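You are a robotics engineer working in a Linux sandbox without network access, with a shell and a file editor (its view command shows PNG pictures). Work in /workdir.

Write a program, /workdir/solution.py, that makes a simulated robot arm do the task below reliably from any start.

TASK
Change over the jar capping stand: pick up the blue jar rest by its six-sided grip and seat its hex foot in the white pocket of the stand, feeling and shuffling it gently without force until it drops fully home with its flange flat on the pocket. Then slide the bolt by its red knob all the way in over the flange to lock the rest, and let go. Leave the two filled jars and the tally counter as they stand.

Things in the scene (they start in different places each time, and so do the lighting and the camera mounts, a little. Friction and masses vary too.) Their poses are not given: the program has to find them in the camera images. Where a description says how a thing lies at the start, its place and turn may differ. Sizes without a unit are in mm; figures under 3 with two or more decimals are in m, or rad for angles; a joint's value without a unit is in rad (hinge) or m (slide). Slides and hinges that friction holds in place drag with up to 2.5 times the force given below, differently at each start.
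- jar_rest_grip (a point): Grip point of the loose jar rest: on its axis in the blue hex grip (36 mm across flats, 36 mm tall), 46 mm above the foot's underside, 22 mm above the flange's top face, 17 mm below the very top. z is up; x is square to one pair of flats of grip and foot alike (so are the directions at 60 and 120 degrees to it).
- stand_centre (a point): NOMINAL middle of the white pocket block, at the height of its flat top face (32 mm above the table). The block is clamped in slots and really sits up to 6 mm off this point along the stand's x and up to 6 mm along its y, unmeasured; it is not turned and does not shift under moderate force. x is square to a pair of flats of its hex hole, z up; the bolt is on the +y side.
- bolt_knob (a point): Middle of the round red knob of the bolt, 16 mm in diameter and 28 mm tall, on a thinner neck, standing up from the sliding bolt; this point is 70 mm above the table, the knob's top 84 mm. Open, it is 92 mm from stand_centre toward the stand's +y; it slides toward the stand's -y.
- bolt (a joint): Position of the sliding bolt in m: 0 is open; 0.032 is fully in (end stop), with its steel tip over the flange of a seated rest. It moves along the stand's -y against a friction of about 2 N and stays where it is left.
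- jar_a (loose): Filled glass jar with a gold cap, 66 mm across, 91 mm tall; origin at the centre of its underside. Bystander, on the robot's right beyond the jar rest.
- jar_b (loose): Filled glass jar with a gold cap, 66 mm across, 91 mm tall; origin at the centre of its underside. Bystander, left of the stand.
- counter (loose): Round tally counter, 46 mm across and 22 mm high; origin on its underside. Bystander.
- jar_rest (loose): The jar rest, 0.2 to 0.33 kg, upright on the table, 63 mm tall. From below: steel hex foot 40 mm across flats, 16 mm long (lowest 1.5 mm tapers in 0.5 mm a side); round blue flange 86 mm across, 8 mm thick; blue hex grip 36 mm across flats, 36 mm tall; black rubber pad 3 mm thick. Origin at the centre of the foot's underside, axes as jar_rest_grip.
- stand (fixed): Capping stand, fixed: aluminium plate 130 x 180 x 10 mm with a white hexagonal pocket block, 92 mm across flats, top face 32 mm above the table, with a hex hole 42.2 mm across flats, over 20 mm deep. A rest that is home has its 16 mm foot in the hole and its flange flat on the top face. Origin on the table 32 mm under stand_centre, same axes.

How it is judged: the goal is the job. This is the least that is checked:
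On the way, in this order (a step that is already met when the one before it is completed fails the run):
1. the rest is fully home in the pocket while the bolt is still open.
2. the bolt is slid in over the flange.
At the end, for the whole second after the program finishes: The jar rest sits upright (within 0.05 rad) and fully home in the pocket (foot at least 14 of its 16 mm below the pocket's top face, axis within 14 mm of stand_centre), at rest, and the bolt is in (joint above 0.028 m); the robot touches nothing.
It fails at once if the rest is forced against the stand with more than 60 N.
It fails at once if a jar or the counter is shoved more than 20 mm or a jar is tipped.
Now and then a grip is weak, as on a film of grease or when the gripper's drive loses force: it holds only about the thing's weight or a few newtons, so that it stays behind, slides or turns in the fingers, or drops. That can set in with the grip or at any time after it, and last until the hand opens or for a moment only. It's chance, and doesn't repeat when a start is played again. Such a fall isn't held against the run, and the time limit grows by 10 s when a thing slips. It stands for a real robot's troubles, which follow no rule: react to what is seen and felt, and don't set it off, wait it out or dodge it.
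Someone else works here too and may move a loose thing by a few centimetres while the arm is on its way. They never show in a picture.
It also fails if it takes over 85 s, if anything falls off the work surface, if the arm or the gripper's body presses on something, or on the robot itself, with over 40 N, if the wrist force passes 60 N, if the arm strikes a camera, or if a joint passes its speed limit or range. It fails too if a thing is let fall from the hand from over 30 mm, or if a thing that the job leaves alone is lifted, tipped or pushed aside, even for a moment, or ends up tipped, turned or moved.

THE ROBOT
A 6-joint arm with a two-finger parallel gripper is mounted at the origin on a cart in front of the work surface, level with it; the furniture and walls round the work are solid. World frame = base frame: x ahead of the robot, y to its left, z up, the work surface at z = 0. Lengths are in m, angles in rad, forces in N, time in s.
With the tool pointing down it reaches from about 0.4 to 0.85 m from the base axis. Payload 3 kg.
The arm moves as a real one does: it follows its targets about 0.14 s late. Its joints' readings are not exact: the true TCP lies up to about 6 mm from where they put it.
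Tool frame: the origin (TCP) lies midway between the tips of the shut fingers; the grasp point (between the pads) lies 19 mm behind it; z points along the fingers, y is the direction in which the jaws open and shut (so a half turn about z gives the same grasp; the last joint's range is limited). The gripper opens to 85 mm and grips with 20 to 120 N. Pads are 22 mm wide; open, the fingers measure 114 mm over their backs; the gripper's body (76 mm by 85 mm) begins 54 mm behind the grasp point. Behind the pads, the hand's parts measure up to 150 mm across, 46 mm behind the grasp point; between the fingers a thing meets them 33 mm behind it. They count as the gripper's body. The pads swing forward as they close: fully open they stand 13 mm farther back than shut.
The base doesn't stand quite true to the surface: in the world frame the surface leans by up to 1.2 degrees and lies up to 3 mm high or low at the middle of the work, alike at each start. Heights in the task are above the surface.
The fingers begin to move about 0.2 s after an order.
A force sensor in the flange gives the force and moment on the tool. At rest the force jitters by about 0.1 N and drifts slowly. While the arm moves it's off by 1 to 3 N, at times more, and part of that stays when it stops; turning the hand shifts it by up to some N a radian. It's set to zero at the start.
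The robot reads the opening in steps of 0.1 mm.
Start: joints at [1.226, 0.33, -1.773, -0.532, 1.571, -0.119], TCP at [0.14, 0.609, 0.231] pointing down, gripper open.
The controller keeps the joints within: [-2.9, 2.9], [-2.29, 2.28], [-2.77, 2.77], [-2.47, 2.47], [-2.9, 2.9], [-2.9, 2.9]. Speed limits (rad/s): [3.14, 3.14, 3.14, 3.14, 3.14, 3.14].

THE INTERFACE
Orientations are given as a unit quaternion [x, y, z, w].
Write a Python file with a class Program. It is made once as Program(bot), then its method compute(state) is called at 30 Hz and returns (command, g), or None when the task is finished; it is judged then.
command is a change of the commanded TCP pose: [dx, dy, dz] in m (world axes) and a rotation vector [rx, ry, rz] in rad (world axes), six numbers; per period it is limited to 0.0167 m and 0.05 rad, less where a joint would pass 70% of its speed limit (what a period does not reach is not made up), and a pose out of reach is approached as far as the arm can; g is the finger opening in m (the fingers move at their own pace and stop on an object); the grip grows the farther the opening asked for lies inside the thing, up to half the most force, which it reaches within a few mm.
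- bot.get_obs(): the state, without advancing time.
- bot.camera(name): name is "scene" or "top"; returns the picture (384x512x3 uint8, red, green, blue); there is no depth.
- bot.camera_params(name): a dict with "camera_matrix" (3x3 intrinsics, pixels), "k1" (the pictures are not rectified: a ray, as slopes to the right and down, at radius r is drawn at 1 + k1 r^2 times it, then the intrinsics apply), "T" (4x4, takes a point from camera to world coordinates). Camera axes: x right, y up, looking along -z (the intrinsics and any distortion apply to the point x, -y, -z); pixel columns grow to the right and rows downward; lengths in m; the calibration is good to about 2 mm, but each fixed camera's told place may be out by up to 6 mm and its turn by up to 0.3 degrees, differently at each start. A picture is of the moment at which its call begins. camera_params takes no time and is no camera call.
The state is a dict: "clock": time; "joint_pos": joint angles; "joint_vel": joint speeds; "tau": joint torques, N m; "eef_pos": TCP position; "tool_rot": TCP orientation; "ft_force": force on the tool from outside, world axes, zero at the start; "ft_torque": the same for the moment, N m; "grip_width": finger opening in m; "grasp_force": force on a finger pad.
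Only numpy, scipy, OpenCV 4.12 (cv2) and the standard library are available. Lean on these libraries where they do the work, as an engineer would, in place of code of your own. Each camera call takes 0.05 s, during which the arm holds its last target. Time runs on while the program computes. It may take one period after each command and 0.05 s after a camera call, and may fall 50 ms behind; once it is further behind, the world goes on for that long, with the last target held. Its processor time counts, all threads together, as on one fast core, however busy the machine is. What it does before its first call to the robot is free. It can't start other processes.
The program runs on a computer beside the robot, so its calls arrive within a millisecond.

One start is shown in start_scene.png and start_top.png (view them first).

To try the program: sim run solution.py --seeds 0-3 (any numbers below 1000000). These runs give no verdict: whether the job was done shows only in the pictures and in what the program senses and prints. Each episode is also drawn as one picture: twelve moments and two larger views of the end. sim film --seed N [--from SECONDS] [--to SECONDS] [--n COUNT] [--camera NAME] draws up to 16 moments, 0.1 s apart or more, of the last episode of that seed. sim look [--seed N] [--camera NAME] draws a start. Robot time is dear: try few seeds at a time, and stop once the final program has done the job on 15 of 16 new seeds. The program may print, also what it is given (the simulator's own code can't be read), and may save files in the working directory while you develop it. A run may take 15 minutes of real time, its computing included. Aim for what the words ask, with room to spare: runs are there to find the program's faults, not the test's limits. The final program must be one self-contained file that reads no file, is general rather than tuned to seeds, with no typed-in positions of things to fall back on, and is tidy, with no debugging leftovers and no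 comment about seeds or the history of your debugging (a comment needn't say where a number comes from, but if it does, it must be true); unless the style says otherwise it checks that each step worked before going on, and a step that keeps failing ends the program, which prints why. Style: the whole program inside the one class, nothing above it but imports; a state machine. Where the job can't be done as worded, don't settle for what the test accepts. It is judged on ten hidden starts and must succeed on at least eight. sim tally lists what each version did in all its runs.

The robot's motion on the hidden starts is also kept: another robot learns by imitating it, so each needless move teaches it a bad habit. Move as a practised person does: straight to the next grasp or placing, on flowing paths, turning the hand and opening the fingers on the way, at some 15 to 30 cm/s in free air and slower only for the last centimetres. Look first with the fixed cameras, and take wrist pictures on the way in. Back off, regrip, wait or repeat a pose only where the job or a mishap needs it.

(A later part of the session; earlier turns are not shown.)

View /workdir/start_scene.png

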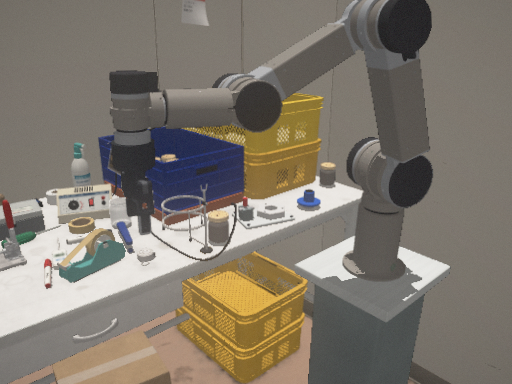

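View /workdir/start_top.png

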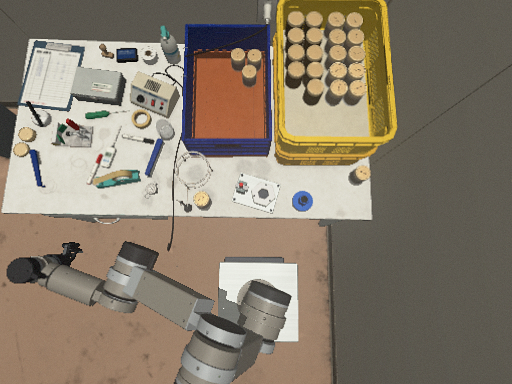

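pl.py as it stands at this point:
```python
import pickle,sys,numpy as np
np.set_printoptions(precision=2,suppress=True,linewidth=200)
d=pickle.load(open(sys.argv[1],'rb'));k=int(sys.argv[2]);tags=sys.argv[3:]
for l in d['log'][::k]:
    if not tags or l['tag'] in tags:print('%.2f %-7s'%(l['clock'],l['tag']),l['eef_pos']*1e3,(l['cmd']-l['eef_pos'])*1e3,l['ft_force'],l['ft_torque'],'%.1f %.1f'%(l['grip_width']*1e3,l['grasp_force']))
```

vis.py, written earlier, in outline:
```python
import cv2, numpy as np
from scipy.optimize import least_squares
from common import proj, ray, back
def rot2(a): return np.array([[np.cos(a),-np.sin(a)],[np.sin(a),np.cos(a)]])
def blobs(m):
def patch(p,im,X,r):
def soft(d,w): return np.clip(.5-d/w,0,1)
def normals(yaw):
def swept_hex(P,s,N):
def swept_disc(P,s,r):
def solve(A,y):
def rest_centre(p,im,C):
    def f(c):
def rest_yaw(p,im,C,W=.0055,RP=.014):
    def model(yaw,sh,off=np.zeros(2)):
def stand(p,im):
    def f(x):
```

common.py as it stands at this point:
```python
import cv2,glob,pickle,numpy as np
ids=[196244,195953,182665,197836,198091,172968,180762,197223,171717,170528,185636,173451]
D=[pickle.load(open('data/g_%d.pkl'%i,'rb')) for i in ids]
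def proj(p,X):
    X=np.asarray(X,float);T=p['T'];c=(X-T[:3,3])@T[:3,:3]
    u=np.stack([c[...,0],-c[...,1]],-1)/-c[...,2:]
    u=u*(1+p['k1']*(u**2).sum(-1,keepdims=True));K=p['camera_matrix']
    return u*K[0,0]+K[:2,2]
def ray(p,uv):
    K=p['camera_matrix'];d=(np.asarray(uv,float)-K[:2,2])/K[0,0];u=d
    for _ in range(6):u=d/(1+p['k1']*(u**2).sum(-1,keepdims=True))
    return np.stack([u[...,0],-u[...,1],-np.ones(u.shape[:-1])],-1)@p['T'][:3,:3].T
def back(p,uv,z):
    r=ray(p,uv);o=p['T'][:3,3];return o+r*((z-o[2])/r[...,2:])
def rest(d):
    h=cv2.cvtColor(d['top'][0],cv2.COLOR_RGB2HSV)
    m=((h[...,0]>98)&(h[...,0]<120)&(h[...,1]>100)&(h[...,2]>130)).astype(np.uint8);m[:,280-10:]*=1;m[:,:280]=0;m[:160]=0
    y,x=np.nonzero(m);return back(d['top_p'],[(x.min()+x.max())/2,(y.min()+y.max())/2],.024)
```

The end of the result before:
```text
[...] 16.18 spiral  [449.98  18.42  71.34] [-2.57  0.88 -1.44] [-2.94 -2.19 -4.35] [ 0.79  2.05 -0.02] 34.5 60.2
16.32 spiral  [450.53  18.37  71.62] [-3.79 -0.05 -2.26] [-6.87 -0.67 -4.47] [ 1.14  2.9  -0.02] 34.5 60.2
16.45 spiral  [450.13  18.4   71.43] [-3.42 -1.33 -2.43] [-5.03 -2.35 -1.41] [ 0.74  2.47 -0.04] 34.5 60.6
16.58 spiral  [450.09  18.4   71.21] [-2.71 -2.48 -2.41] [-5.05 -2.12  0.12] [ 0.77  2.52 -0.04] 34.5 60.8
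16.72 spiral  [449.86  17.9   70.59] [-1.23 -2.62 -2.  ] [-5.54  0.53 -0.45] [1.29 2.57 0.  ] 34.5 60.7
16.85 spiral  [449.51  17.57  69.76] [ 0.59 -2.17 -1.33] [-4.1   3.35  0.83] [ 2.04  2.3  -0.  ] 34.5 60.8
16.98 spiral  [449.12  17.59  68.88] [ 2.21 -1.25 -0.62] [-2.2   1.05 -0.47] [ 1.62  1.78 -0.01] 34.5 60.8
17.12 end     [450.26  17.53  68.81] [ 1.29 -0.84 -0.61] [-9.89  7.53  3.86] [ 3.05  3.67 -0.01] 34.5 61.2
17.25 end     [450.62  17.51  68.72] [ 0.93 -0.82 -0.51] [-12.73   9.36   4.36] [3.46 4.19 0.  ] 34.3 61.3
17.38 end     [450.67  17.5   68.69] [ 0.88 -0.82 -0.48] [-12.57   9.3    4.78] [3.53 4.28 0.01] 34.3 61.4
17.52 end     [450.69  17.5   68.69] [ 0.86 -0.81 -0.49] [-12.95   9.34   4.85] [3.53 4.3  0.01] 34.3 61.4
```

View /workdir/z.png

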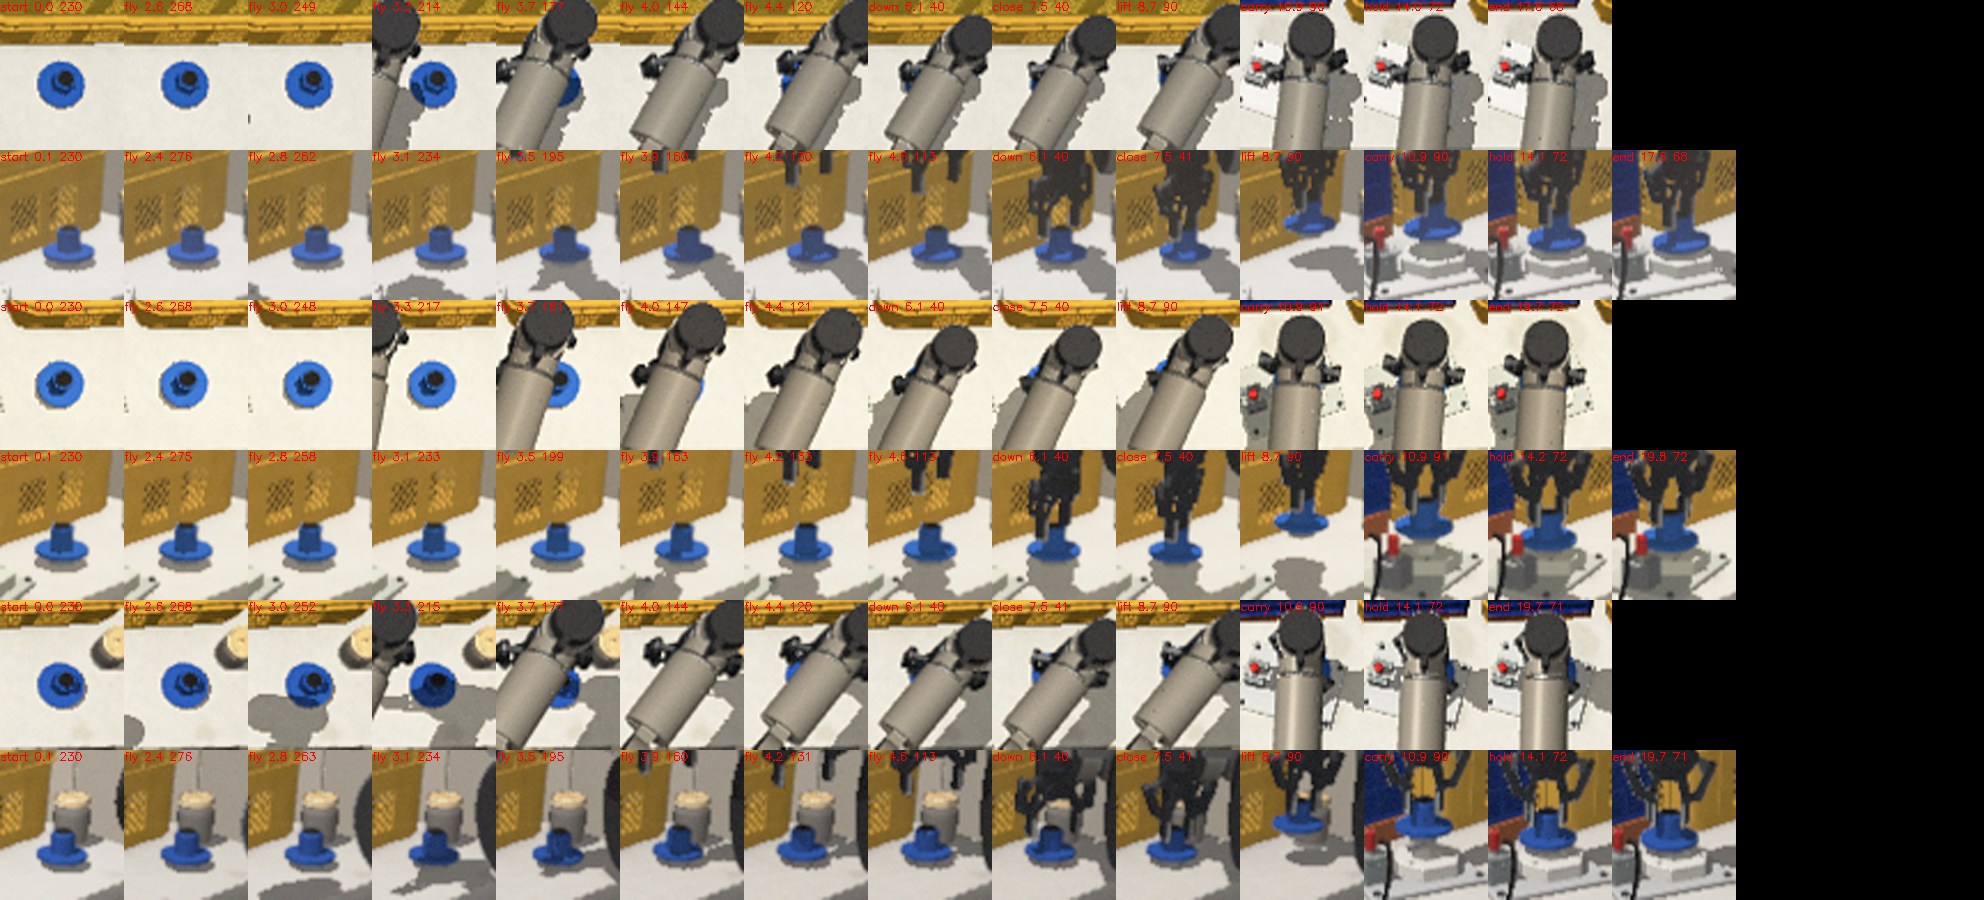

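```bash
cd /workdir; python3 pl.py data/p_195953.pkl 3 close hold spiral;  python3 pl.py data/p_182665.pkl 4 close hold spiral; python3 pl.py data/p_195953.pkl 1 touch | tail -8;python3 pl.py data/p_182665.pkl 1 touch | tail -8
```

```text
6.25 close   [ 448.27 -148.74   40.5 ] [-0.06 -0.28 -0.5 ] [-6.17 -0.13  0.8 ] [ 0.    0.02 -0.01] 75.0 0.0
6.35 close   [ 448.31 -148.65   40.5 ] [-0.1  -0.36 -0.5 ] [-6.43 -0.53  0.2 ] [ 0.    0.03 -0.01] 75.0 0.0
6.45 close   [ 448.3  -148.65   40.48] [-0.09 -0.37 -0.48] [-6.52 -0.4   0.46] [0.   0.04 0.01] 66.9 0.0
6.55 close   [ 448.41 -148.73   40.6 ] [-0.2  -0.29 -0.6 ] [-3.71 -2.32  3.6 ] [-0.3  -0.25 -0.  ] 52.4 0.6
6.65 close   [ 448.38 -148.7    40.57] [-0.17 -0.32 -0.57] [-5.89 -0.29  0.77] [-0.14  0.01  0.01] 37.0 0.4
6.75 close   [ 448.7  -148.76   40.91] [-0.49 -0.26 -0.91] [-7.52  0.88  7.22] [ 0.26  0.38 -0.  ] 34.6 59.5
6.85 close   [ 448.7  -148.76   40.91] [-0.49 -0.25 -0.91] [-7.55  0.81  7.22] [0.26 0.37 0.  ] 34.6 59.5
6.95 close   [ 448.71 -148.77   40.92] [-0.5  -0.25 -0.92] [-7.5   0.9   7.04] [0.26 0.37 0.  ] 34.6 59.5
7.05 close   [ 448.7  -148.76   40.91] [-0.49 -0.26 -0.91] [-7.49  0.65  7.  ] [ 0.28  0.37 -0.  ] 34.6 59.5
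7.15 close   [ 448.7  -148.76   40.9 ] [-0.49 -0.25 -0.9 ] [-7.52  0.74  7.25] [0.27 0.37 0.  ] 34.6 59.5
7.25 close   [ 448.7  -148.77   40.91] [-0.49 -0.25 -0.91] [-7.71  0.79  7.2 ] [0.27 0.37 0.  ] 34.6 59.5
7.35 close   [ 448.71 -148.76   40.91] [-0.5  -0.26 -0.91] [-7.65  0.61  7.09] [ 0.27  0.38 -0.  ] 34.6 59.5
7.45 close   [ 448.7  -148.76   40.9 ] [-0.49 -0.26 -0.9 ] [-7.47  0.74  7.12] [0.27 0.37 0.01] 34.6 59.5
13.45 hold    [447.05  29.96  72.25] [-0.54  0.01 -1.72] [-10.19   1.34   7.14] [ 0.07  0.63 -0.03] 34.6 61.7
13.55 hold    [447.45  29.92  72.13] [-0.93  0.05 -1.6 ] [-11.91   2.12  13.79] [0.24 1.07 0.  ] 34.6 62.5
13.65 hold    [447.58  29.91  72.11] [-1.06  0.06 -1.58] [-12.36   2.07  15.02] [0.28 1.16 0.01] 34.6 62.7
13.75 hold    [447.6   29.92  72.1 ] [-1.09  0.06 -1.57] [-12.56   2.1   15.27] [0.29 1.18 0.01] 34.6 62.7
13.85 hold    [447.61  29.91  72.1 ] [-1.1   0.07 -1.57] [-12.65   2.18  15.13] [0.29 1.19 0.01] 34.6 62.7
13.95 hold    [447.61  29.91  72.1 ] [-1.09  0.06 -1.57] [-12.65   2.08  15.27] [0.29 1.2  0.01] 34.6 62.7
14.05 hold    [447.61  29.91  72.1 ] [-1.1   0.07 -1.57] [-12.52   2.27  15.14] [0.29 1.21 0.01] 34.6 62.7
14.25 spiral  [447.62  29.91  72.11] [-1.07  0.07 -1.04] [-12.65   2.23  15.3 ] [0.29 1.2  0.01] 34.6 62.7
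14.35 spiral  [447.62  29.91  72.11] [-0.99  0.14 -0.24] [-12.58   2.07  15.26] [0.29 1.21 0.01] 34.6 62.7
14.45 spiral  [447.62  29.9   72.1 ] [-0.97  0.27  0.56] [-12.91   2.09  15.3 ] [0.28 1.2  0.  ] 34.6 62.7
14.55 spiral  [447.62  29.9   72.1 ] [-1.04  0.4   1.35] [-12.7    2.16  15.17] [0.29 1.21 0.01] 34.6 62.7
14.65 spiral  [447.33  29.93  72.25] [-0.92  0.47  1.61] [-7.27  1.88  6.45] [ 0.14  0.02 -0.03] 34.6 61.7
14.75 spiral  [446.84  29.97  72.41] [-0.65  0.43  1.45] [-6.87  1.34  0.18] [-0.   -0.08 -0.04] 34.6 61.0
14.85 spiral  [446.37  30.03  72.76] [-0.41  0.25  0.84] [-8.1   1.9  -2.87] [ 0.01  0.06 -0.03] 34.6 60.6
14.95 spiral  [446.6   30.    73.52] [-0.81  0.03 -0.22] [-8.45  1.7  -3.04] [ 0.01  0.06 -0.05] 34.6 60.6
15.05 spiral  [446.24  30.04  73.58] [-0.51 -0.34 -0.57] [-8.71  1.68 -3.32] [ 0.    0.08 -0.05] 34.6 60.6
15.15 spiral  [445.7   30.08  73.28] [ 0.14 -0.75 -0.57] [-8.43  0.72 -3.  ] [-0.    0.06 -0.06] 34.6 60.6
15.25 spiral  [445.62  30.09  73.24] [ 0.5  -1.08 -0.83] [-8.16  1.08 -3.15] [ 0.01  0.06 -0.05] 34.6 60.6
15.35 spiral  [445.62  30.09  73.24] [ 0.93 -1.25 -1.12] [-8.11  1.04 -2.87] [ 0.    0.06 -0.05] 34.6 60.6
15.45 spiral  [445.63  30.09  73.24] [ 1.43 -1.23 -1.42] [-8.19  0.72 -3.  ] [ 0.    0.06 -0.05] 34.6 60.6
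15.55 spiral  [445.63  30.09  73.24] [ 1.91 -0.97 -1.71] [-8.3   0.73 -3.02] [ 0.01  0.07 -0.05] 34.6 60.6
15.65 spiral  [445.39  30.11  72.32] [ 2.5  -0.53 -0.99] [-9.26  1.04  2.83] [ 0.08  0.28 -0.05] 34.6 61.3
15.75 spiral  [445.72  30.15  72.1 ] [ 2.31  0.04 -0.1 ] [-12.95   0.02  17.07] [-0.12  1.05 -0.03] 34.6 63.0
15.85 spiral  [446.18  30.12  72.28] [1.72 0.72 0.07] [-10.66   1.66   4.4 ] [ 0.13  0.57 -0.04] 34.6 61.5
15.95 spiral  [446.49  30.09  72.44] [ 0.99  1.33 -0.17] [-9.22  1.13 -1.79] [ 0.02  0.18 -0.05] 34.6 60.8
16.05 spiral  [447.07  30.03  72.76] [-0.24  1.75 -0.79] [-8.99  0.91 -2.97] [-0.01  0.05 -0.05] 34.6 60.6
16.15 spiral  [447.09  30.81  72.79] [-1.04  1.04 -1.13] [-8.51  0.5  -3.31] [-0.04  0.07 -0.07] 34.6 60.5
16.25 spiral  [447.08  31.58  72.79] [-1.82 -0.   -1.43] [-8.72  1.18 -3.02] [ 0.01  0.06 -0.05] 34.6 60.5
16.35 spiral  [447.08  31.7   72.8 ] [-2.45 -0.72 -1.74] [-8.63  1.2  -3.06] [ 0.    0.06 -0.04] 34.6 60.5
16.45 spiral  [447.24  31.69  72.83] [-2.95 -1.55 -2.06] [-8.37  1.49 -3.41] [ 0.01  0.07 -0.04] 34.6 60.5
16.55 spiral  [446.53  31.75  72.46] [-2.21 -2.57 -1.94] [-8.25  1.66 -0.59] [ 0.01 -0.01 -0.04] 34.6 60.9
16.65 spiral  [446.2   31.79  72.36] [-1.44 -3.5  -1.75] [-6.37  1.57  5.19] [-0.   -0.28 -0.06] 34.6 61.4
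16.75 spiral  [446.16  31.8   72.31] [-0.59 -4.17 -1.37] [-5.97  1.88  8.24] [ 0.1  -0.42 -0.07] 34.6 61.8
16.85 spiral  [446.16  31.45  72.29] [ 0.44 -4.1  -1.01] [-7.6   4.12  7.3 ] [ 0.63 -0.01 -0.07] 34.6 61.8
16.95 spiral  [446.17  31.21  72.28] [ 1.55 -3.69 -0.69] [-8.42  3.87  7.14] [ 0.63  0.12 -0.06] 34.6 61.8
17.05 spiral  [446.17  31.15  72.28] [ 2.52 -3.   -0.37] [-8.36  3.91  7.18] [ 0.62  0.14 -0.06] 34.6 61.8
17.15 spiral  [446.56  31.12  72.14] [ 2.77 -1.95  0.46] [-12.08   4.75  15.51] [ 0.82  0.96 -0.05] 34.6 62.8
17.25 spiral  [447.17  31.04  72.04] [ 2.35 -0.64  1.46] [-14.36   3.29  20.46] [0.58 1.42 0.01] 34.6 63.4
17.35 spiral  [447.6   31.01  71.87] [1.57 0.63 2.53] [-16.3    2.9   29.93] [0.71 1.88 0.02] 34.6 64.6
17.45 spiral  [447.35  31.02  71.99] [0.97 1.64 3.3 ] [-13.28   2.86  21.58] [0.52 1.22 0.03] 34.6 63.5
17.55 spiral  [446.84  31.32  72.3 ] [0.25 1.94 3.42] [-7.47 -0.01  2.38] [-0.32 -0.05 -0.03] 34.6 61.3
17.65 spiral  [446.51  32.16  73.01] [-0.83  1.15  2.41] [-8.51  1.11 -3.73] [ 0.01  0.08 -0.05] 34.6 60.6
17.75 spiral  [447.22  32.73  74.81] [-2.88  0.04  0.28] [-8.    2.02 -3.13] [ 0.03  0.06 -0.04] 34.6 60.6
17.85 spiral  [446.01  32.93  75.01] [-2.7  -1.25 -0.2 ] [-7.33  1.83 -2.99] [ 0.    0.05 -0.03] 34.6 60.6
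17.95 spiral  [443.61  33.16  74.13] [-0.82 -2.92  0.38] [-8.23  1.51 -3.39] [ 0.01  0.06 -0.05] 34.6 60.6
18.05 spiral  [442.6   33.25  74.09] [ 0.31 -4.58  0.09] [-8.04  1.53 -3.18] [ 0.01  0.07 -0.04] 34.6 60.6
18.15 spiral  [442.68  32.78  74.56] [ 1.   -5.54 -0.68] [-7.77  1.3  -3.13] [ 0.02  0.06 -0.05] 34.6 60.6
18.25 spiral  [443.24  30.75  75.  ] [ 1.76 -4.52 -1.41] [-7.54  1.28 -2.8 ] [ 0.01  0.06 -0.04] 34.6 60.6
18.35 spiral  [443.44  28.82  75.07] [ 3.22 -2.98 -1.77] [-7.99  1.57 -2.74] [-0.01  0.05 -0.04] 34.6 60.6
18.45 spiral  [443.59  27.58  74.75] [ 4.78 -1.41 -1.72] [-9.52  1.59 -3.2 ] [-0.01  0.12 -0.05] 34.6 60.6
18.55 spiral  [446.27  26.94  74.79] [ 3.56  0.25 -2.05] [-8.47  1.5  -2.99] [ 0.01  0.06 -0.05] 34.6 60.6
18.65 spiral  [449.06  26.63  74.85] [ 1.71  2.12 -2.43] [-7.99  1.51 -3.15] [ 0.02  0.05 -0.04] 34.6 60.6
18.75 spiral  [451.04  26.42  74.66] [-0.04  4.19 -2.54] [-7.73  0.93 -2.74] [-0.    0.02 -0.06] 34.6 60.6
18.85 spiral  [451.41  26.87  73.62] [-0.97  5.56 -1.81] [-7.74  1.01 -2.9 ] [-0.03  0.05 -0.05] 34.6 60.6
18.95 spiral  [451.23  29.19  72.97] [-2.07  4.71 -1.46] [-7.76  0.56 -3.42] [-0.    0.06 -0.05] 34.6 60.6
19.05 spiral  [450.87  31.63  72.56] [-3.52  3.1  -1.36] [-8.02  1.05 -3.69] [ 0.02  0.06 -0.05] 34.6 60.6
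19.15 spiral  [450.72  33.39  72.5 ] [-5.4   1.37 -1.61] [-7.99  0.68 -3.31] [ 0.01  0.03 -0.06] 34.6 60.6
6.08 close   [ 451.81 -305.34   40.75] [-0.35  0.03 -0.75] [-3.21 -1.16  0.52] [ 0.   -0.01 -0.03] 75.0 0.0
6.32 close   [ 451.69 -305.23   40.63] [-0.22 -0.08 -0.63] [-2.79 -1.37  0.58] [ 0.   -0.02 -0.02] 75.0 0.0
6.45 close   [ 451.66 -305.2    40.61] [-0.2  -0.1  -0.61] [-2.91 -1.33  0.69] [ 0.01 -0.01 -0.03] 66.9 0.0
6.58 close   [ 451.65 -305.19   40.6 ] [-0.19 -0.11 -0.6 ] [-2.82 -1.39  0.42] [ 0.01 -0.01 -0.02] 47.3 0.0
6.72 close   [ 452.02 -305.38   41.01] [-0.56  0.07 -1.01] [-3.43 -0.38  6.99] [ 0.14  0.07 -0.02] 34.0 59.3
6.85 close   [ 452.02 -305.37   41.01] [-0.56  0.07 -1.01] [-3.45 -0.61  7.24] [ 0.15  0.08 -0.02] 34.0 59.3
6.98 close   [ 452.02 -305.37   41.01] [-0.55  0.06 -1.01] [-3.47 -0.4   7.15] [ 0.15  0.09 -0.02] 34.0 59.3
7.12 close   [ 452.01 -305.38   41.01] [-0.55  0.07 -1.01] [-3.51 -0.52  7.14] [ 0.15  0.09 -0.02] 34.0 59.3
7.25 close   [ 452.02 -305.38   41.01] [-0.56  0.07 -1.01] [-3.7  -0.43  6.92] [ 0.15  0.09 -0.03] 34.0 59.3
7.38 close   [ 452.02 -305.37   41.01] [-0.56  0.07 -1.01] [-3.38 -0.44  7.15] [ 0.15  0.08 -0.02] 34.0 59.3
13.42 hold    [468.55  46.89  72.43] [-0.46 -0.16 -1.63] [-5.2  -0.54  3.56] [-0.02  0.24 -0.06] 33.9 60.7
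13.55 hold    [468.94  46.86  72.2 ] [-0.85 -0.13 -1.4 ] [-6.51  0.26  9.53] [-0.06  0.49 -0.08] 33.9 61.3
13.68 hold    [469.01  46.86  72.17] [-0.92 -0.13 -1.37] [-6.48  0.41 10.23] [-0.09  0.53 -0.08] 33.9 61.4
13.82 hold    [469.02  46.86  72.17] [-0.93 -0.13 -1.37] [-6.3   0.25 10.44] [-0.09  0.55 -0.08] 33.9 61.4
13.95 hold    [469.03  46.86  72.17] [-0.94 -0.13 -1.37] [-6.42  0.33 10.11] [-0.09  0.55 -0.09] 33.9 61.4
14.08 spiral  [469.03  46.85  72.17] [-0.94 -0.13 -1.2 ] [-6.47  0.38 10.24] [-0.1   0.55 -0.08] 33.9 61.4
14.32 spiral  [469.03  46.86  72.17] [-0.82 -0.06 -0.54] [-6.32  0.55 10.39] [-0.1   0.54 -0.08] 33.9 61.4
14.45 spiral  [469.03  46.86  72.18] [-0.83  0.11  0.12] [-6.22  0.42 10.16] [-0.1   0.55 -0.09] 33.9 61.4
14.58 spiral  [469.04  46.85  72.17] [-0.99  0.27  0.78] [-6.34  0.4  10.08] [-0.1   0.55 -0.09] 33.9 61.4
14.72 spiral  [469.03  46.86  72.17] [-1.27  0.29  1.44] [-6.06  0.4  10.14] [-0.09  0.55 -0.09] 33.9 61.4
14.85 spiral  [468.77  46.87  72.4 ] [-1.31  0.08  1.44] [-3.27 -0.13  0.9 ] [ 0.02 -0.19 -0.01] 33.9 60.4
14.98 spiral  [467.73  46.93  72.71] [-0.43 -0.37  0.83] [-4.25 -0.17 -2.47] [ 0.01  0.02 -0.04] 33.9 60.1
15.12 spiral  [467.42  46.95  73.27] [-0.   -0.87 -0.11] [-4.55  0.12 -2.75] [ 0.03  0.01 -0.04] 33.9 60.1
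15.25 spiral  [467.44  46.96  73.41] [ 0.39 -1.27 -0.62] [-4.35 -0.09 -2.92] [ 0.03  0.01 -0.03] 33.9 60.1
15.38 spiral  [467.44  46.95  73.41] [ 1.02 -1.37 -1.  ] [-4.41  0.12 -2.86] [ 0.03  0.01 -0.04] 33.9 60.1
15.52 spiral  [467.45  46.95  73.42] [ 1.66 -1.08 -1.37] [-4.46 -0.16 -2.55] [ 0.03  0.02 -0.04] 33.9 60.1
15.65 spiral  [467.44  46.95  73.41] [ 2.1  -0.42 -1.73] [-4.38  0.09 -2.81] [ 0.02  0.01 -0.04] 33.9 60.1
15.78 spiral  [467.9   46.92  72.61] [ 1.65  0.46 -1.26] [-4.68  0.07 -0.79] [ 0.    0.08 -0.05] 33.9 60.3
15.92 spiral  [468.98  46.85  72.23] [ 0.07  1.31 -0.6 ] [-6.44  1.41  9.03] [-0.08  0.45 -0.09] 33.9 61.3
16.05 spiral  [469.06  46.85  72.19] [-0.9   1.74  0.08] [-6.61  1.18  9.94] [-0.09  0.5  -0.09] 33.9 61.4
16.18 spiral  [469.06  46.85  72.18] [-1.97  1.61  0.73] [-6.51  1.01  9.94] [-0.08  0.5  -0.1 ] 33.9 61.4
16.32 spiral  [469.06  46.86  72.19] [-2.86  0.87  1.37] [-6.6   1.13  9.93] [-0.08  0.49 -0.09] 33.9 61.4
16.45 spiral  [468.99  46.85  72.87] [-3.17 -0.28  0.66] [-3.6   0.23 -2.93] [ 0.03 -0.02 -0.04] 33.9 60.1
16.58 spiral  [467.17  46.97  73.13] [-1.02 -1.65  0.02] [-3.94  0.   -2.74] [ 0.03  0.02 -0.03] 33.9 60.1
16.72 spiral  [466.4   47.01  73.02] [ 0.74 -2.63 -0.26] [-3.61 -0.46 -3.18] [ 0.03  0.02 -0.03] 33.9 60.1
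16.85 spiral  [466.39  47.01  73.02] [ 2.16 -2.91 -0.66] [-3.68 -0.42 -3.03] [ 0.05  0.01 -0.02] 33.9 60.1
16.98 spiral  [466.51  45.93  73.03] [ 3.45 -1.29 -1.05] [-3.55 -0.57 -3.44] [ 0.04  0.01 -0.03] 33.9 60.1
17.12 spiral  [468.19  45.5   73.65] [ 2.72  0.42 -2.08] [-3.66  0.42 -2.92] [ 0.03 -0.   -0.04] 33.9 60.1
17.25 spiral  [470.31  45.37  73.13] [ 0.73  2.2  -1.98] [-3.9  -0.43 -3.3 ] [ 0.05 -0.   -0.04] 33.9 60.1
17.38 spiral  [471.15  45.33  72.34] [-0.92  3.77 -1.35] [-5.43  0.79  4.59] [ 0.04  0.24 -0.05] 33.9 60.8
17.52 spiral  [471.21  45.86  72.11] [-2.54  4.15 -0.64] [-5.24 -1.64  6.68] [-0.46  0.36 -0.06] 33.9 61.1
17.65 spiral  [471.12  46.65  72.1 ] [-4.33  3.28 -0.39] [-3.64 -2.25  4.38] [-0.49  0.02 -0.03] 33.9 60.8
17.78 spiral  [470.16  47.61  71.99] [-4.99  1.23 -0.03] [-1.84 -0.65  9.11] [-0.2  -0.69  0.  ] 33.9 61.3
17.92 spiral  [468.46  47.82  71.96] [-4.1  -0.83  0.76] [-0.56 -1.1  10.54] [-0.18 -0.82  0.  ] 33.9 61.4
18.05 spiral  [466.85  47.91  72.16] [-2.17 -3.    0.95] [-1.85 -1.09  4.2 ] [-0.22 -0.32  0.01] 33.9 60.7
18.18 spiral  [465.95  47.58  72.65] [ 0.14 -4.31  0.33] [-3.06  0.1  -1.71] [ 0.04 -0.   -0.03] 33.9 60.1
18.32 spiral  [466.26  45.41  73.12] [ 1.98 -2.81 -0.49] [-3.42  0.25 -2.86] [ 0.02  0.03 -0.05] 33.9 60.1
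18.45 spiral  [465.76  43.97  72.45] [ 4.71 -0.78 -0.01] [-5.13  1.36  3.53] [ 0.17  0.09 -0.02] 33.9 60.8
18.58 spiral  [468.79  43.54  73.68] [ 3.32  1.39 -1.64] [-4.36  0.4  -3.32] [ 0.03  0.01 -0.05] 33.9 60.1
18.72 spiral  [472.02  43.34  74.55] [ 0.56  4.02 -2.89] [-3.86 -0.43 -3.05] [ 0.04 -0.   -0.03] 33.9 60.1
18.85 spiral  [472.92  43.88  73.37] [-1.26  5.85 -2.09] [-3.31 -0.26 -2.88] [ 0.   -0.   -0.03] 33.9 60.1
18.98 spiral  [472.28  47.13  72.27] [-2.71  4.16 -1.27] [-4.25 -0.75  1.18] [-0.28  0.02 -0.04] 33.9 60.5
19.12 spiral  [471.98  49.81  72.17] [-5.08  1.71 -1.18] [-4.32 -1.66  0.8 ] [-0.32 -0.01 -0.03] 33.9 60.6
13.15 touch   [446.7   29.99  74.29] [-0.19 -0.01 -1.89] [-8.33  1.22 -2.44] [ 0.    0.05 -0.05] 34.6 60.6
13.18 touch   [446.71  29.99  74.03] [-0.19 -0.01 -1.89] [-8.33  1.32 -2.62] [ 0.01  0.06 -0.04] 34.6 60.6
13.22 touch   [446.71  29.99  73.77] [-0.19 -0.01 -1.9 ] [-8.15  1.07 -2.18] [-0.01  0.06 -0.05] 34.6 60.6
13.25 touch   [446.72  29.99  73.5 ] [-0.2  -0.02 -1.9 ] [-7.89  1.79 -2.37] [ 0.    0.04 -0.04] 34.6 60.6
13.28 touch   [446.71  29.98  73.24] [-0.2  -0.01 -1.9 ] [-7.83  1.89 -2.43] [ 0.01  0.05 -0.04] 34.6 60.6
13.32 touch   [446.71  29.99  72.97] [-0.19 -0.01 -1.9 ] [-7.96  1.89 -2.38] [ 0.    0.05 -0.04] 34.6 60.6
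13.35 touch   [446.71  29.98  72.7 ] [-0.19 -0.01 -1.9 ] [-7.71  1.58 -2.36] [ 0.    0.05 -0.04] 34.6 60.6
13.38 touch   [446.72  29.99  72.44] [-0.2  -0.01 -1.91] [-7.84  1.56 -1.06] [-0.01  0.04 -0.05] 34.6 60.7
13.12 touch   [468.31  46.9   74.56] [-0.22 -0.17 -1.9 ] [-3.77 -0.63 -2.65] [ 0.03  0.01 -0.02] 33.9 60.1
13.15 touch   [468.32  46.9   74.31] [-0.23 -0.17 -1.91] [-3.76 -0.7  -2.39] [ 0.03  0.02 -0.03] 33.9 60.1
13.18 touch   [468.32  46.89  74.04] [-0.23 -0.17 -1.91] [-4.06 -0.78 -2.7 ] [ 0.03  0.01 -0.03] 33.9 60.1
13.22 touch   [468.31  46.9   73.77] [-0.22 -0.17 -1.9 ] [-4.11 -0.7  -2.71] [ 0.04  0.02 -0.03] 33.9 60.1
13.25 touch   [468.32  46.89  73.51] [-0.23 -0.17 -1.91] [-4.23 -0.31 -2.08] [ 0.03  0.02 -0.03] 33.9 60.1
13.28 touch   [468.32  46.9   73.24] [-0.23 -0.17 -1.91] [-3.88 -0.25 -2.42] [ 0.02  0.02 -0.04] 33.9 60.1
13.32 touch   [468.32  46.9   72.98] [-0.23 -0.18 -1.91] [-3.77 -0.26 -2.39] [ 0.03  0.02 -0.03] 33.9 60.1
13.35 touch   [468.31  46.9   72.7 ] [-0.22 -0.17 -1.9 ] [-3.97 -0.64 -2.6 ] [ 0.04  0.04 -0.03] 33.9 60.1
```

```bash
cd /workdir; cat > v3.py <<'E'
from vis import *
from common import *
import time
np.set_printoptions(precision=2,suppress=True,linewidth=190)
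def samp(a,uv):
    uv=uv.astype(np.float32);return cv2.remap(a,uv[...,0].reshape(-1,uv.shape[-2]),uv[...,1].reshape(-1,uv.shape[-2]),cv2.INTER_LINEAR).reshape(uv.shape[:-1])
def flange(p,im,C,reach,R=np.eye(3)):
    a=np.linspace(0,2*np.pi,360,endpoint=False);ring=np.c_[.043*np.cos(a),.043*np.sin(a),0*a]
    pts=proj(p,C+np.r_[ring+[0,0,.016],ring+[0,0,.024]]@R.T);h=cv2.convexHull(pts.astype(np.float32))[:,0].astype(float);h=np.r_[h,h[:1]]
    L=np.r_[0,np.cumsum(np.linalg.norm(np.diff(h,axis=0),axis=1))];t=np.linspace(0,L[-1],60,endpoint=False)
    o=np.c_[np.interp(t,L,h[:,0]),np.interp(t,L,h[:,1])];T=np.roll(o,-1,0)-np.roll(o,1,0);n=np.c_[T[:,1],-T[:,0]];n/=np.linalg.norm(n,axis=1)[:,None]
    im=im.astype(np.float32);s=im[...,2]-im[...,0];b=np.clip((s-10)/40,0,1)
    G=np.stack(np.meshgrid(np.arange(-reach[0],reach[0]+1),np.arange(-reach[1],reach[1]+1)),-1).reshape(-1,1,2)
    sc=(samp(b,o+G-1.3*n)-samp(b,o+G+1.3*n)).mean(1);d=G[sc.argmax(),0].astype(float)
    for _ in range(6):
        i,m,e=samp(s,o+d+np.array([-1.3,0,1.3])[:,None,None]*n)
        r=1.5*(m-(i+e)/2)/np.maximum(i-e,1);w=(i>35)&(i-e>35)&(e<.45*i);w=w/(1+(r/.35)**2)
        H=(n*w[:,None]).T@n;d+=np.linalg.solve(H+.5*np.eye(2),n.T@(w*r))
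    return d,sc.max(),w.mean(),np.linalg.eigvalsh(H)
def reg(p,im,S):
    g=im.astype(np.float32).mean(2);dots=cv2.GaussianBlur(g,(0,0),1.6)-cv2.GaussianBlur(g,(0,0),.6)
    SC=np.array([[.055,.105],[.055,-.055],[-.055,-.055],[-.055,.105]]);X=np.c_[S['c']+SC@rot2(S['yaw']).T,[.012]*4];uv=proj(p,X)
    G=np.stack(np.meshgrid(np.arange(-8,8.1,.25),np.arange(-8,8.1,.25)),-1).reshape(-1,1,2)
    a=np.radians(np.arange(0,360,10.));hx=np.c_[np.cos(a),np.sin(a)];hx/=(hx@normals(S['yaw'])).max(1)[:,None]
    ring=lambda r:proj(p,np.c_[S['hole']+r*hx,0*a+.032])
    gi=samp(g,ring(.016)+G);go=samp(g,ring(.028)+G);hs=((go-gi)/(go+gi)).mean(1)
    ss=np.sqrt(np.maximum(samp(dots,uv+G),0))
    d=G[(ss.sum(1)+100*hs*1).argmax(),0];near=np.abs(G[:,0]-d).max(1)<1.6
    out=[]
    for q in uv+d:
        q0=q
        for _ in range(4):
            w=np.maximum(cv2.getRectSubPix(dots,(3,3),tuple(map(float,q))),1e-3);q=q+np.array([w.sum(0)@[-1,0,1],w.sum(1)@[-1,0,1]])/w.sum()
        out.append(np.r_[q-q0,w.max().round()])
    return d,G[(hs*near).argmax(),0],hs[near].max(),np.array(out)
if __name__=='__main__':
  for d in D:
    p=d['top_p'];S=stand(p,d['top'][0]);C=rest_centre(p,d['top'][0],rest(d)*[1,1,0])
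    t=time.time();a=flange(p,d['top'][0],C,(3,3));b=flange(d['scene_p'],d['scene'][0],C,(20,10));t=time.time()-t
    r=reg(d['scene_p'],d['scene'][0],S)
    print(a[0],'%.2f'%a[2],'| scene',b[0],'%.2f %.2f'%b[1:3],b[3],'%.3f'%t,'| stand',r[0],r[1],'%.2f'%r[2],r[3].ravel())
  for f in('196244','195953','182665'):
    d=pickle.load(open('data/p_%s.pkl'%f,'rb'));C=d['info']['C'];p=d['P']['scene'];print(reg(p,d['pics'][1][3],d['info']['S'])[:2])
    for n,tag,st,im in d['pics']:
        X=C if tag in('start','fly','down','close') else st['eef_pos']-[0,0,.041]
        if n=='scene':print(tag,flange(p,im,X,(20,10)))
E
python3 v3.py | sed 's/np.float..//g;s/array//g'
```

```text
[ 0.1  -0.14] 0.56 | scene [2.6  0.78] 0.79 0.50 [ 7.28 22.51] 0.012 | stand [3.   1.25] [3.25 1.5 ] 0.14 [-0.47  0.41 57.    0.42 -0.8   5.   -0.11 -0.2  60.   -0.01  0.05 57.  ]
[ 0.16 -0.13] 0.52 | scene [-0.13 -0.4 ] 0.78 0.45 [ 6.16 21.02] 0.005 | stand [ 0.   -0.25] [-0.25  0.  ] 0.19 [ 0.23  0.22 53.    0.    0.    0.   -0.38  0.15 57.   -0.17 -0.51 50.  ]
[ 0.17 -0.1 ] 0.60 | scene [0.06 2.07] 0.78 0.58 [ 7.38 27.63] 0.003 | stand [0.5  2.75] [0.25 2.75] 0.09 [-0.27  0.53 40.    0.65 -1.2   5.   -0.12 -0.31 51.   -0.42 -0.05 55.  ]
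[ 0.18 -0.13] 0.52 | scene [-2.04 -1.66] 0.80 0.52 [ 7.56 23.68] 0.003 | stand [-2.25 -0.75] [-1.75 -0.75] 0.22 [-0.02  0.38 70.    0.    0.    0.    0.17 -0.35 61.   -0.15 -0.3  62.  ]
[ 0.12 -0.05] 0.49 | scene [-1.13 -2.42] 0.78 0.47 [ 6.34 21.87] 0.003 | stand [-1.75 -1.  ] [-2. -1.] 0.18 [-0.87  0.69 43.   -1.78  2.44 34.    0.05 -0.57 59.    0.45 -0.21 51.  ]
[ 0.14 -0.07] 0.49 | scene [-2.06 -2.53] 0.80 0.45 [ 6.05 20.93] 0.003 | stand [-2.25 -0.75] [-2.5  -0.75] 0.24 [ 0.21  0.31 59.    0.    0.    0.    0.14 -0.52 58.    0.33 -0.28 54.  ]
[ 0.18 -0.14] 0.65 | scene [-1.98 -2.19] 0.79 0.51 [ 7.41 23.27] 0.003 | stand [-2.   -1.25] [-2.   -1.25] 0.17 [ 0.01  0.14 63.    0.    0.    0.    0.02 -0.52 52.   -0.05 -0.29 50.  ]
[ 0.18 -0.12] 0.53 | scene [1.97 0.52] 0.81 0.49 [ 6.76 22.5 ] 0.003 | stand [1.5 1.5] [1.5 1.5] 0.23 [-0.11  0.24 54.    0.    0.    0.    0.22 -0.23 53.    0.09 -0.1  49.  ]
[ 0.11 -0.11] 0.49 | scene [-1.11 -2.72] 0.26 0.11 [2.1  4.79] 0.003 | stand [-1.25 -2.25] [-0.75 -2.25] 0.19 [-0.21  0.46 55.   -0.17  2.42 31.   -0.04 -0.22 58.   -0.07 -0.3  57.  ]
[ 0.16 -0.13] 0.54 | scene [1.91 0.5 ] 0.81 0.42 [ 6.5  18.85] 0.003 | stand [2. 1.] [2.25 1.25] 0.23 [-1.21 -2.19  7.   -1.    2.73 34.   -0.21 -0.12 64.    0.12  0.11 60.  ]
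[ 0.1  -0.07] 0.52 | scene [ 0.78 -1.08] 0.78 0.58 [ 7.03 27.87] 0.003 | stand [ 0.5 -0.5] [ 0.5 -0.5] 0.12 [-1.61  0.35 41.   -0.75  2.19 25.    0.16 -0.42 46.    0.27 -0.29 47.  ]
[ 0.14 -0.17] 0.60 | scene [-1.26 -0.51] 0.80 0.60 [ 8.97 27.04] 0.003 | stand [-1.75 -0.5 ] [-1.75  0.  ] 0.09 [ 0.34  0.54 33.    0.41 -0.51 16.    0.14 -0.36 39.   -1.54  0.06 38.  ]
(([3.  , 1.25]), ([3.25, 1.5 ]))
start (([2.61, 0.82]), (0.7882955), (0.5016126), ([ 7.23, 22.86]))
fly (([2.62, 0.81]), (0.7883455), (0.50393254), ([ 7.36, 22.88]))
fly (([2.62, 0.81]), (0.7895788), (0.50457925), ([ 7.31, 22.97]))
fly (([2.61, 0.81]), (0.7888094), (0.50099415), ([ 7.26, 22.8 ]))
fly (([2.75, 1.45]), (0.7380916), (0.60717845), ([ 8.28, 28.15]))
fly (([2.69, 1.31]), (0.69442016), (0.534742), ([ 7.51, 24.58]))
fly (([2.76, 1.03]), (0.7050053), (0.48484403), ([ 7.87, 21.22]))
fly (([2.74, 0.97]), (0.7094958), (0.46949843), ([ 7.99, 20.18]))
down (([2.68, 1.08]), (0.71602994), (0.50379664), ([ 8.69, 21.54]))
close (([2.96, 1.02]), (0.762406), (0.5402852), ([ 8.54, 23.88]))
lift (([2.66, 1.07]), (0.7768953), (0.6004636), ([ 8.53, 27.5 ]))
carry (([3.05, 0.75]), (0.74865687), (0.45574033), ([ 6.94, 20.4 ]))
hold (([2.51, 0.89]), (0.7765812), (0.5346672), ([ 7.91, 24.17]))
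end (([2.43, 0.59]), (0.72244465), (0.44770142), ([ 7.34, 19.52]))
(([ 0.  , -0.25]), ([-0.25,  0.  ]))
start (([-0.15, -0.39]), (0.7795858), (0.45271227), ([ 6.15, 21.01]))
fly (([-0.13, -0.41]), (0.7796936), (0.4519619), ([ 6.19, 20.93]))
fly (([-0.13, -0.4 ]), (0.77827716), (0.45504397), ([ 6.2, 21.1]))
fly (([-0.14, -0.39]), (0.7776892), (0.4498783), ([ 6.14, 20.85]))
fly (([-0.13, -0.39]), (0.77794963), (0.45410824), ([ 6.22, 21.03]))
fly (([-0.17, -0.3 ]), (0.7781303), (0.45908424), ([ 6.09, 21.46]))
fly (([-0.13, -0.31]), (0.77829796), (0.47088975), ([ 6.15, 22.1 ]))
fly (([-0.15, -0.27]), (0.77870244), (0.4755718), ([ 6.13, 22.41]))
down (([-0.22, -0.3 ]), (0.7834009), (0.46491498), ([ 6.06, 21.84]))
close (([-0.93,  0.72]), (0.83345705), (0.48255426), ([ 6.62, 22.33]))
lift (([-1.16,  0.72]), (0.82340336), (0.54729825), ([ 6.77, 26.07]))
carry (([-1.71,  0.27]), (0.7273616), (0.5336046), ([ 7.18, 24.83]))
hold (([-2.01,  0.51]), (0.6750049), (0.45175657), ([ 5.88, 21.22]))
end (([-2.13,  0.53]), (0.64570194), (0.4660392), ([ 5.97, 21.99]))
(([0.5 , 2.75]), ([0.25, 2.75]))
start (([0.07, 2.07]), (0.7792387), (0.58480364), ([ 7.39, 27.7 ]))
fly (([0.09, 2.05]), (0.7796118), (0.59415454), ([ 7.81, 27.84]))
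fly (([0.08, 2.06]), (0.77913374), (0.59188294), ([ 7.57, 27.94]))
fly (([0.23, 2.24]), (0.774701), (0.61179006), ([ 8.41, 28.3 ]))
fly (([0.06, 2.22]), (0.75990075), (0.56325185), ([ 7.74, 26.05]))
fly (([-1.77,  0.45]), (0.7683407), (0.5630915), ([ 7.78, 26.  ]))
fly (([-1.78,  0.48]), (0.77236617), (0.530726), ([ 7.73, 24.11]))
fly (([-1.73,  0.49]), (0.76993614), (0.5273204), ([ 7.81, 23.83]))
down (([-1.72,  0.5 ]), (0.7781657), (0.5251871), ([ 7.78, 23.73]))
close (([-2.7 ,  0.55]), (0.8302645), (0.5331547), ([ 7.8 , 24.19]))
lift (([-2.47,  0.88]), (0.83407396), (0.5852925), ([ 9.02, 26.1 ]))
carry (([-0.69,  0.05]), (0.6961068), (0.3985544), ([ 5.38, 18.53]))
hold (([-0.83,  0.16]), (0.7402836), (0.4035993), ([ 6.93, 17.28]))
end (([-1.05,  0.22]), (0.7605948), (0.54287624), ([ 8.71, 23.87]))
```

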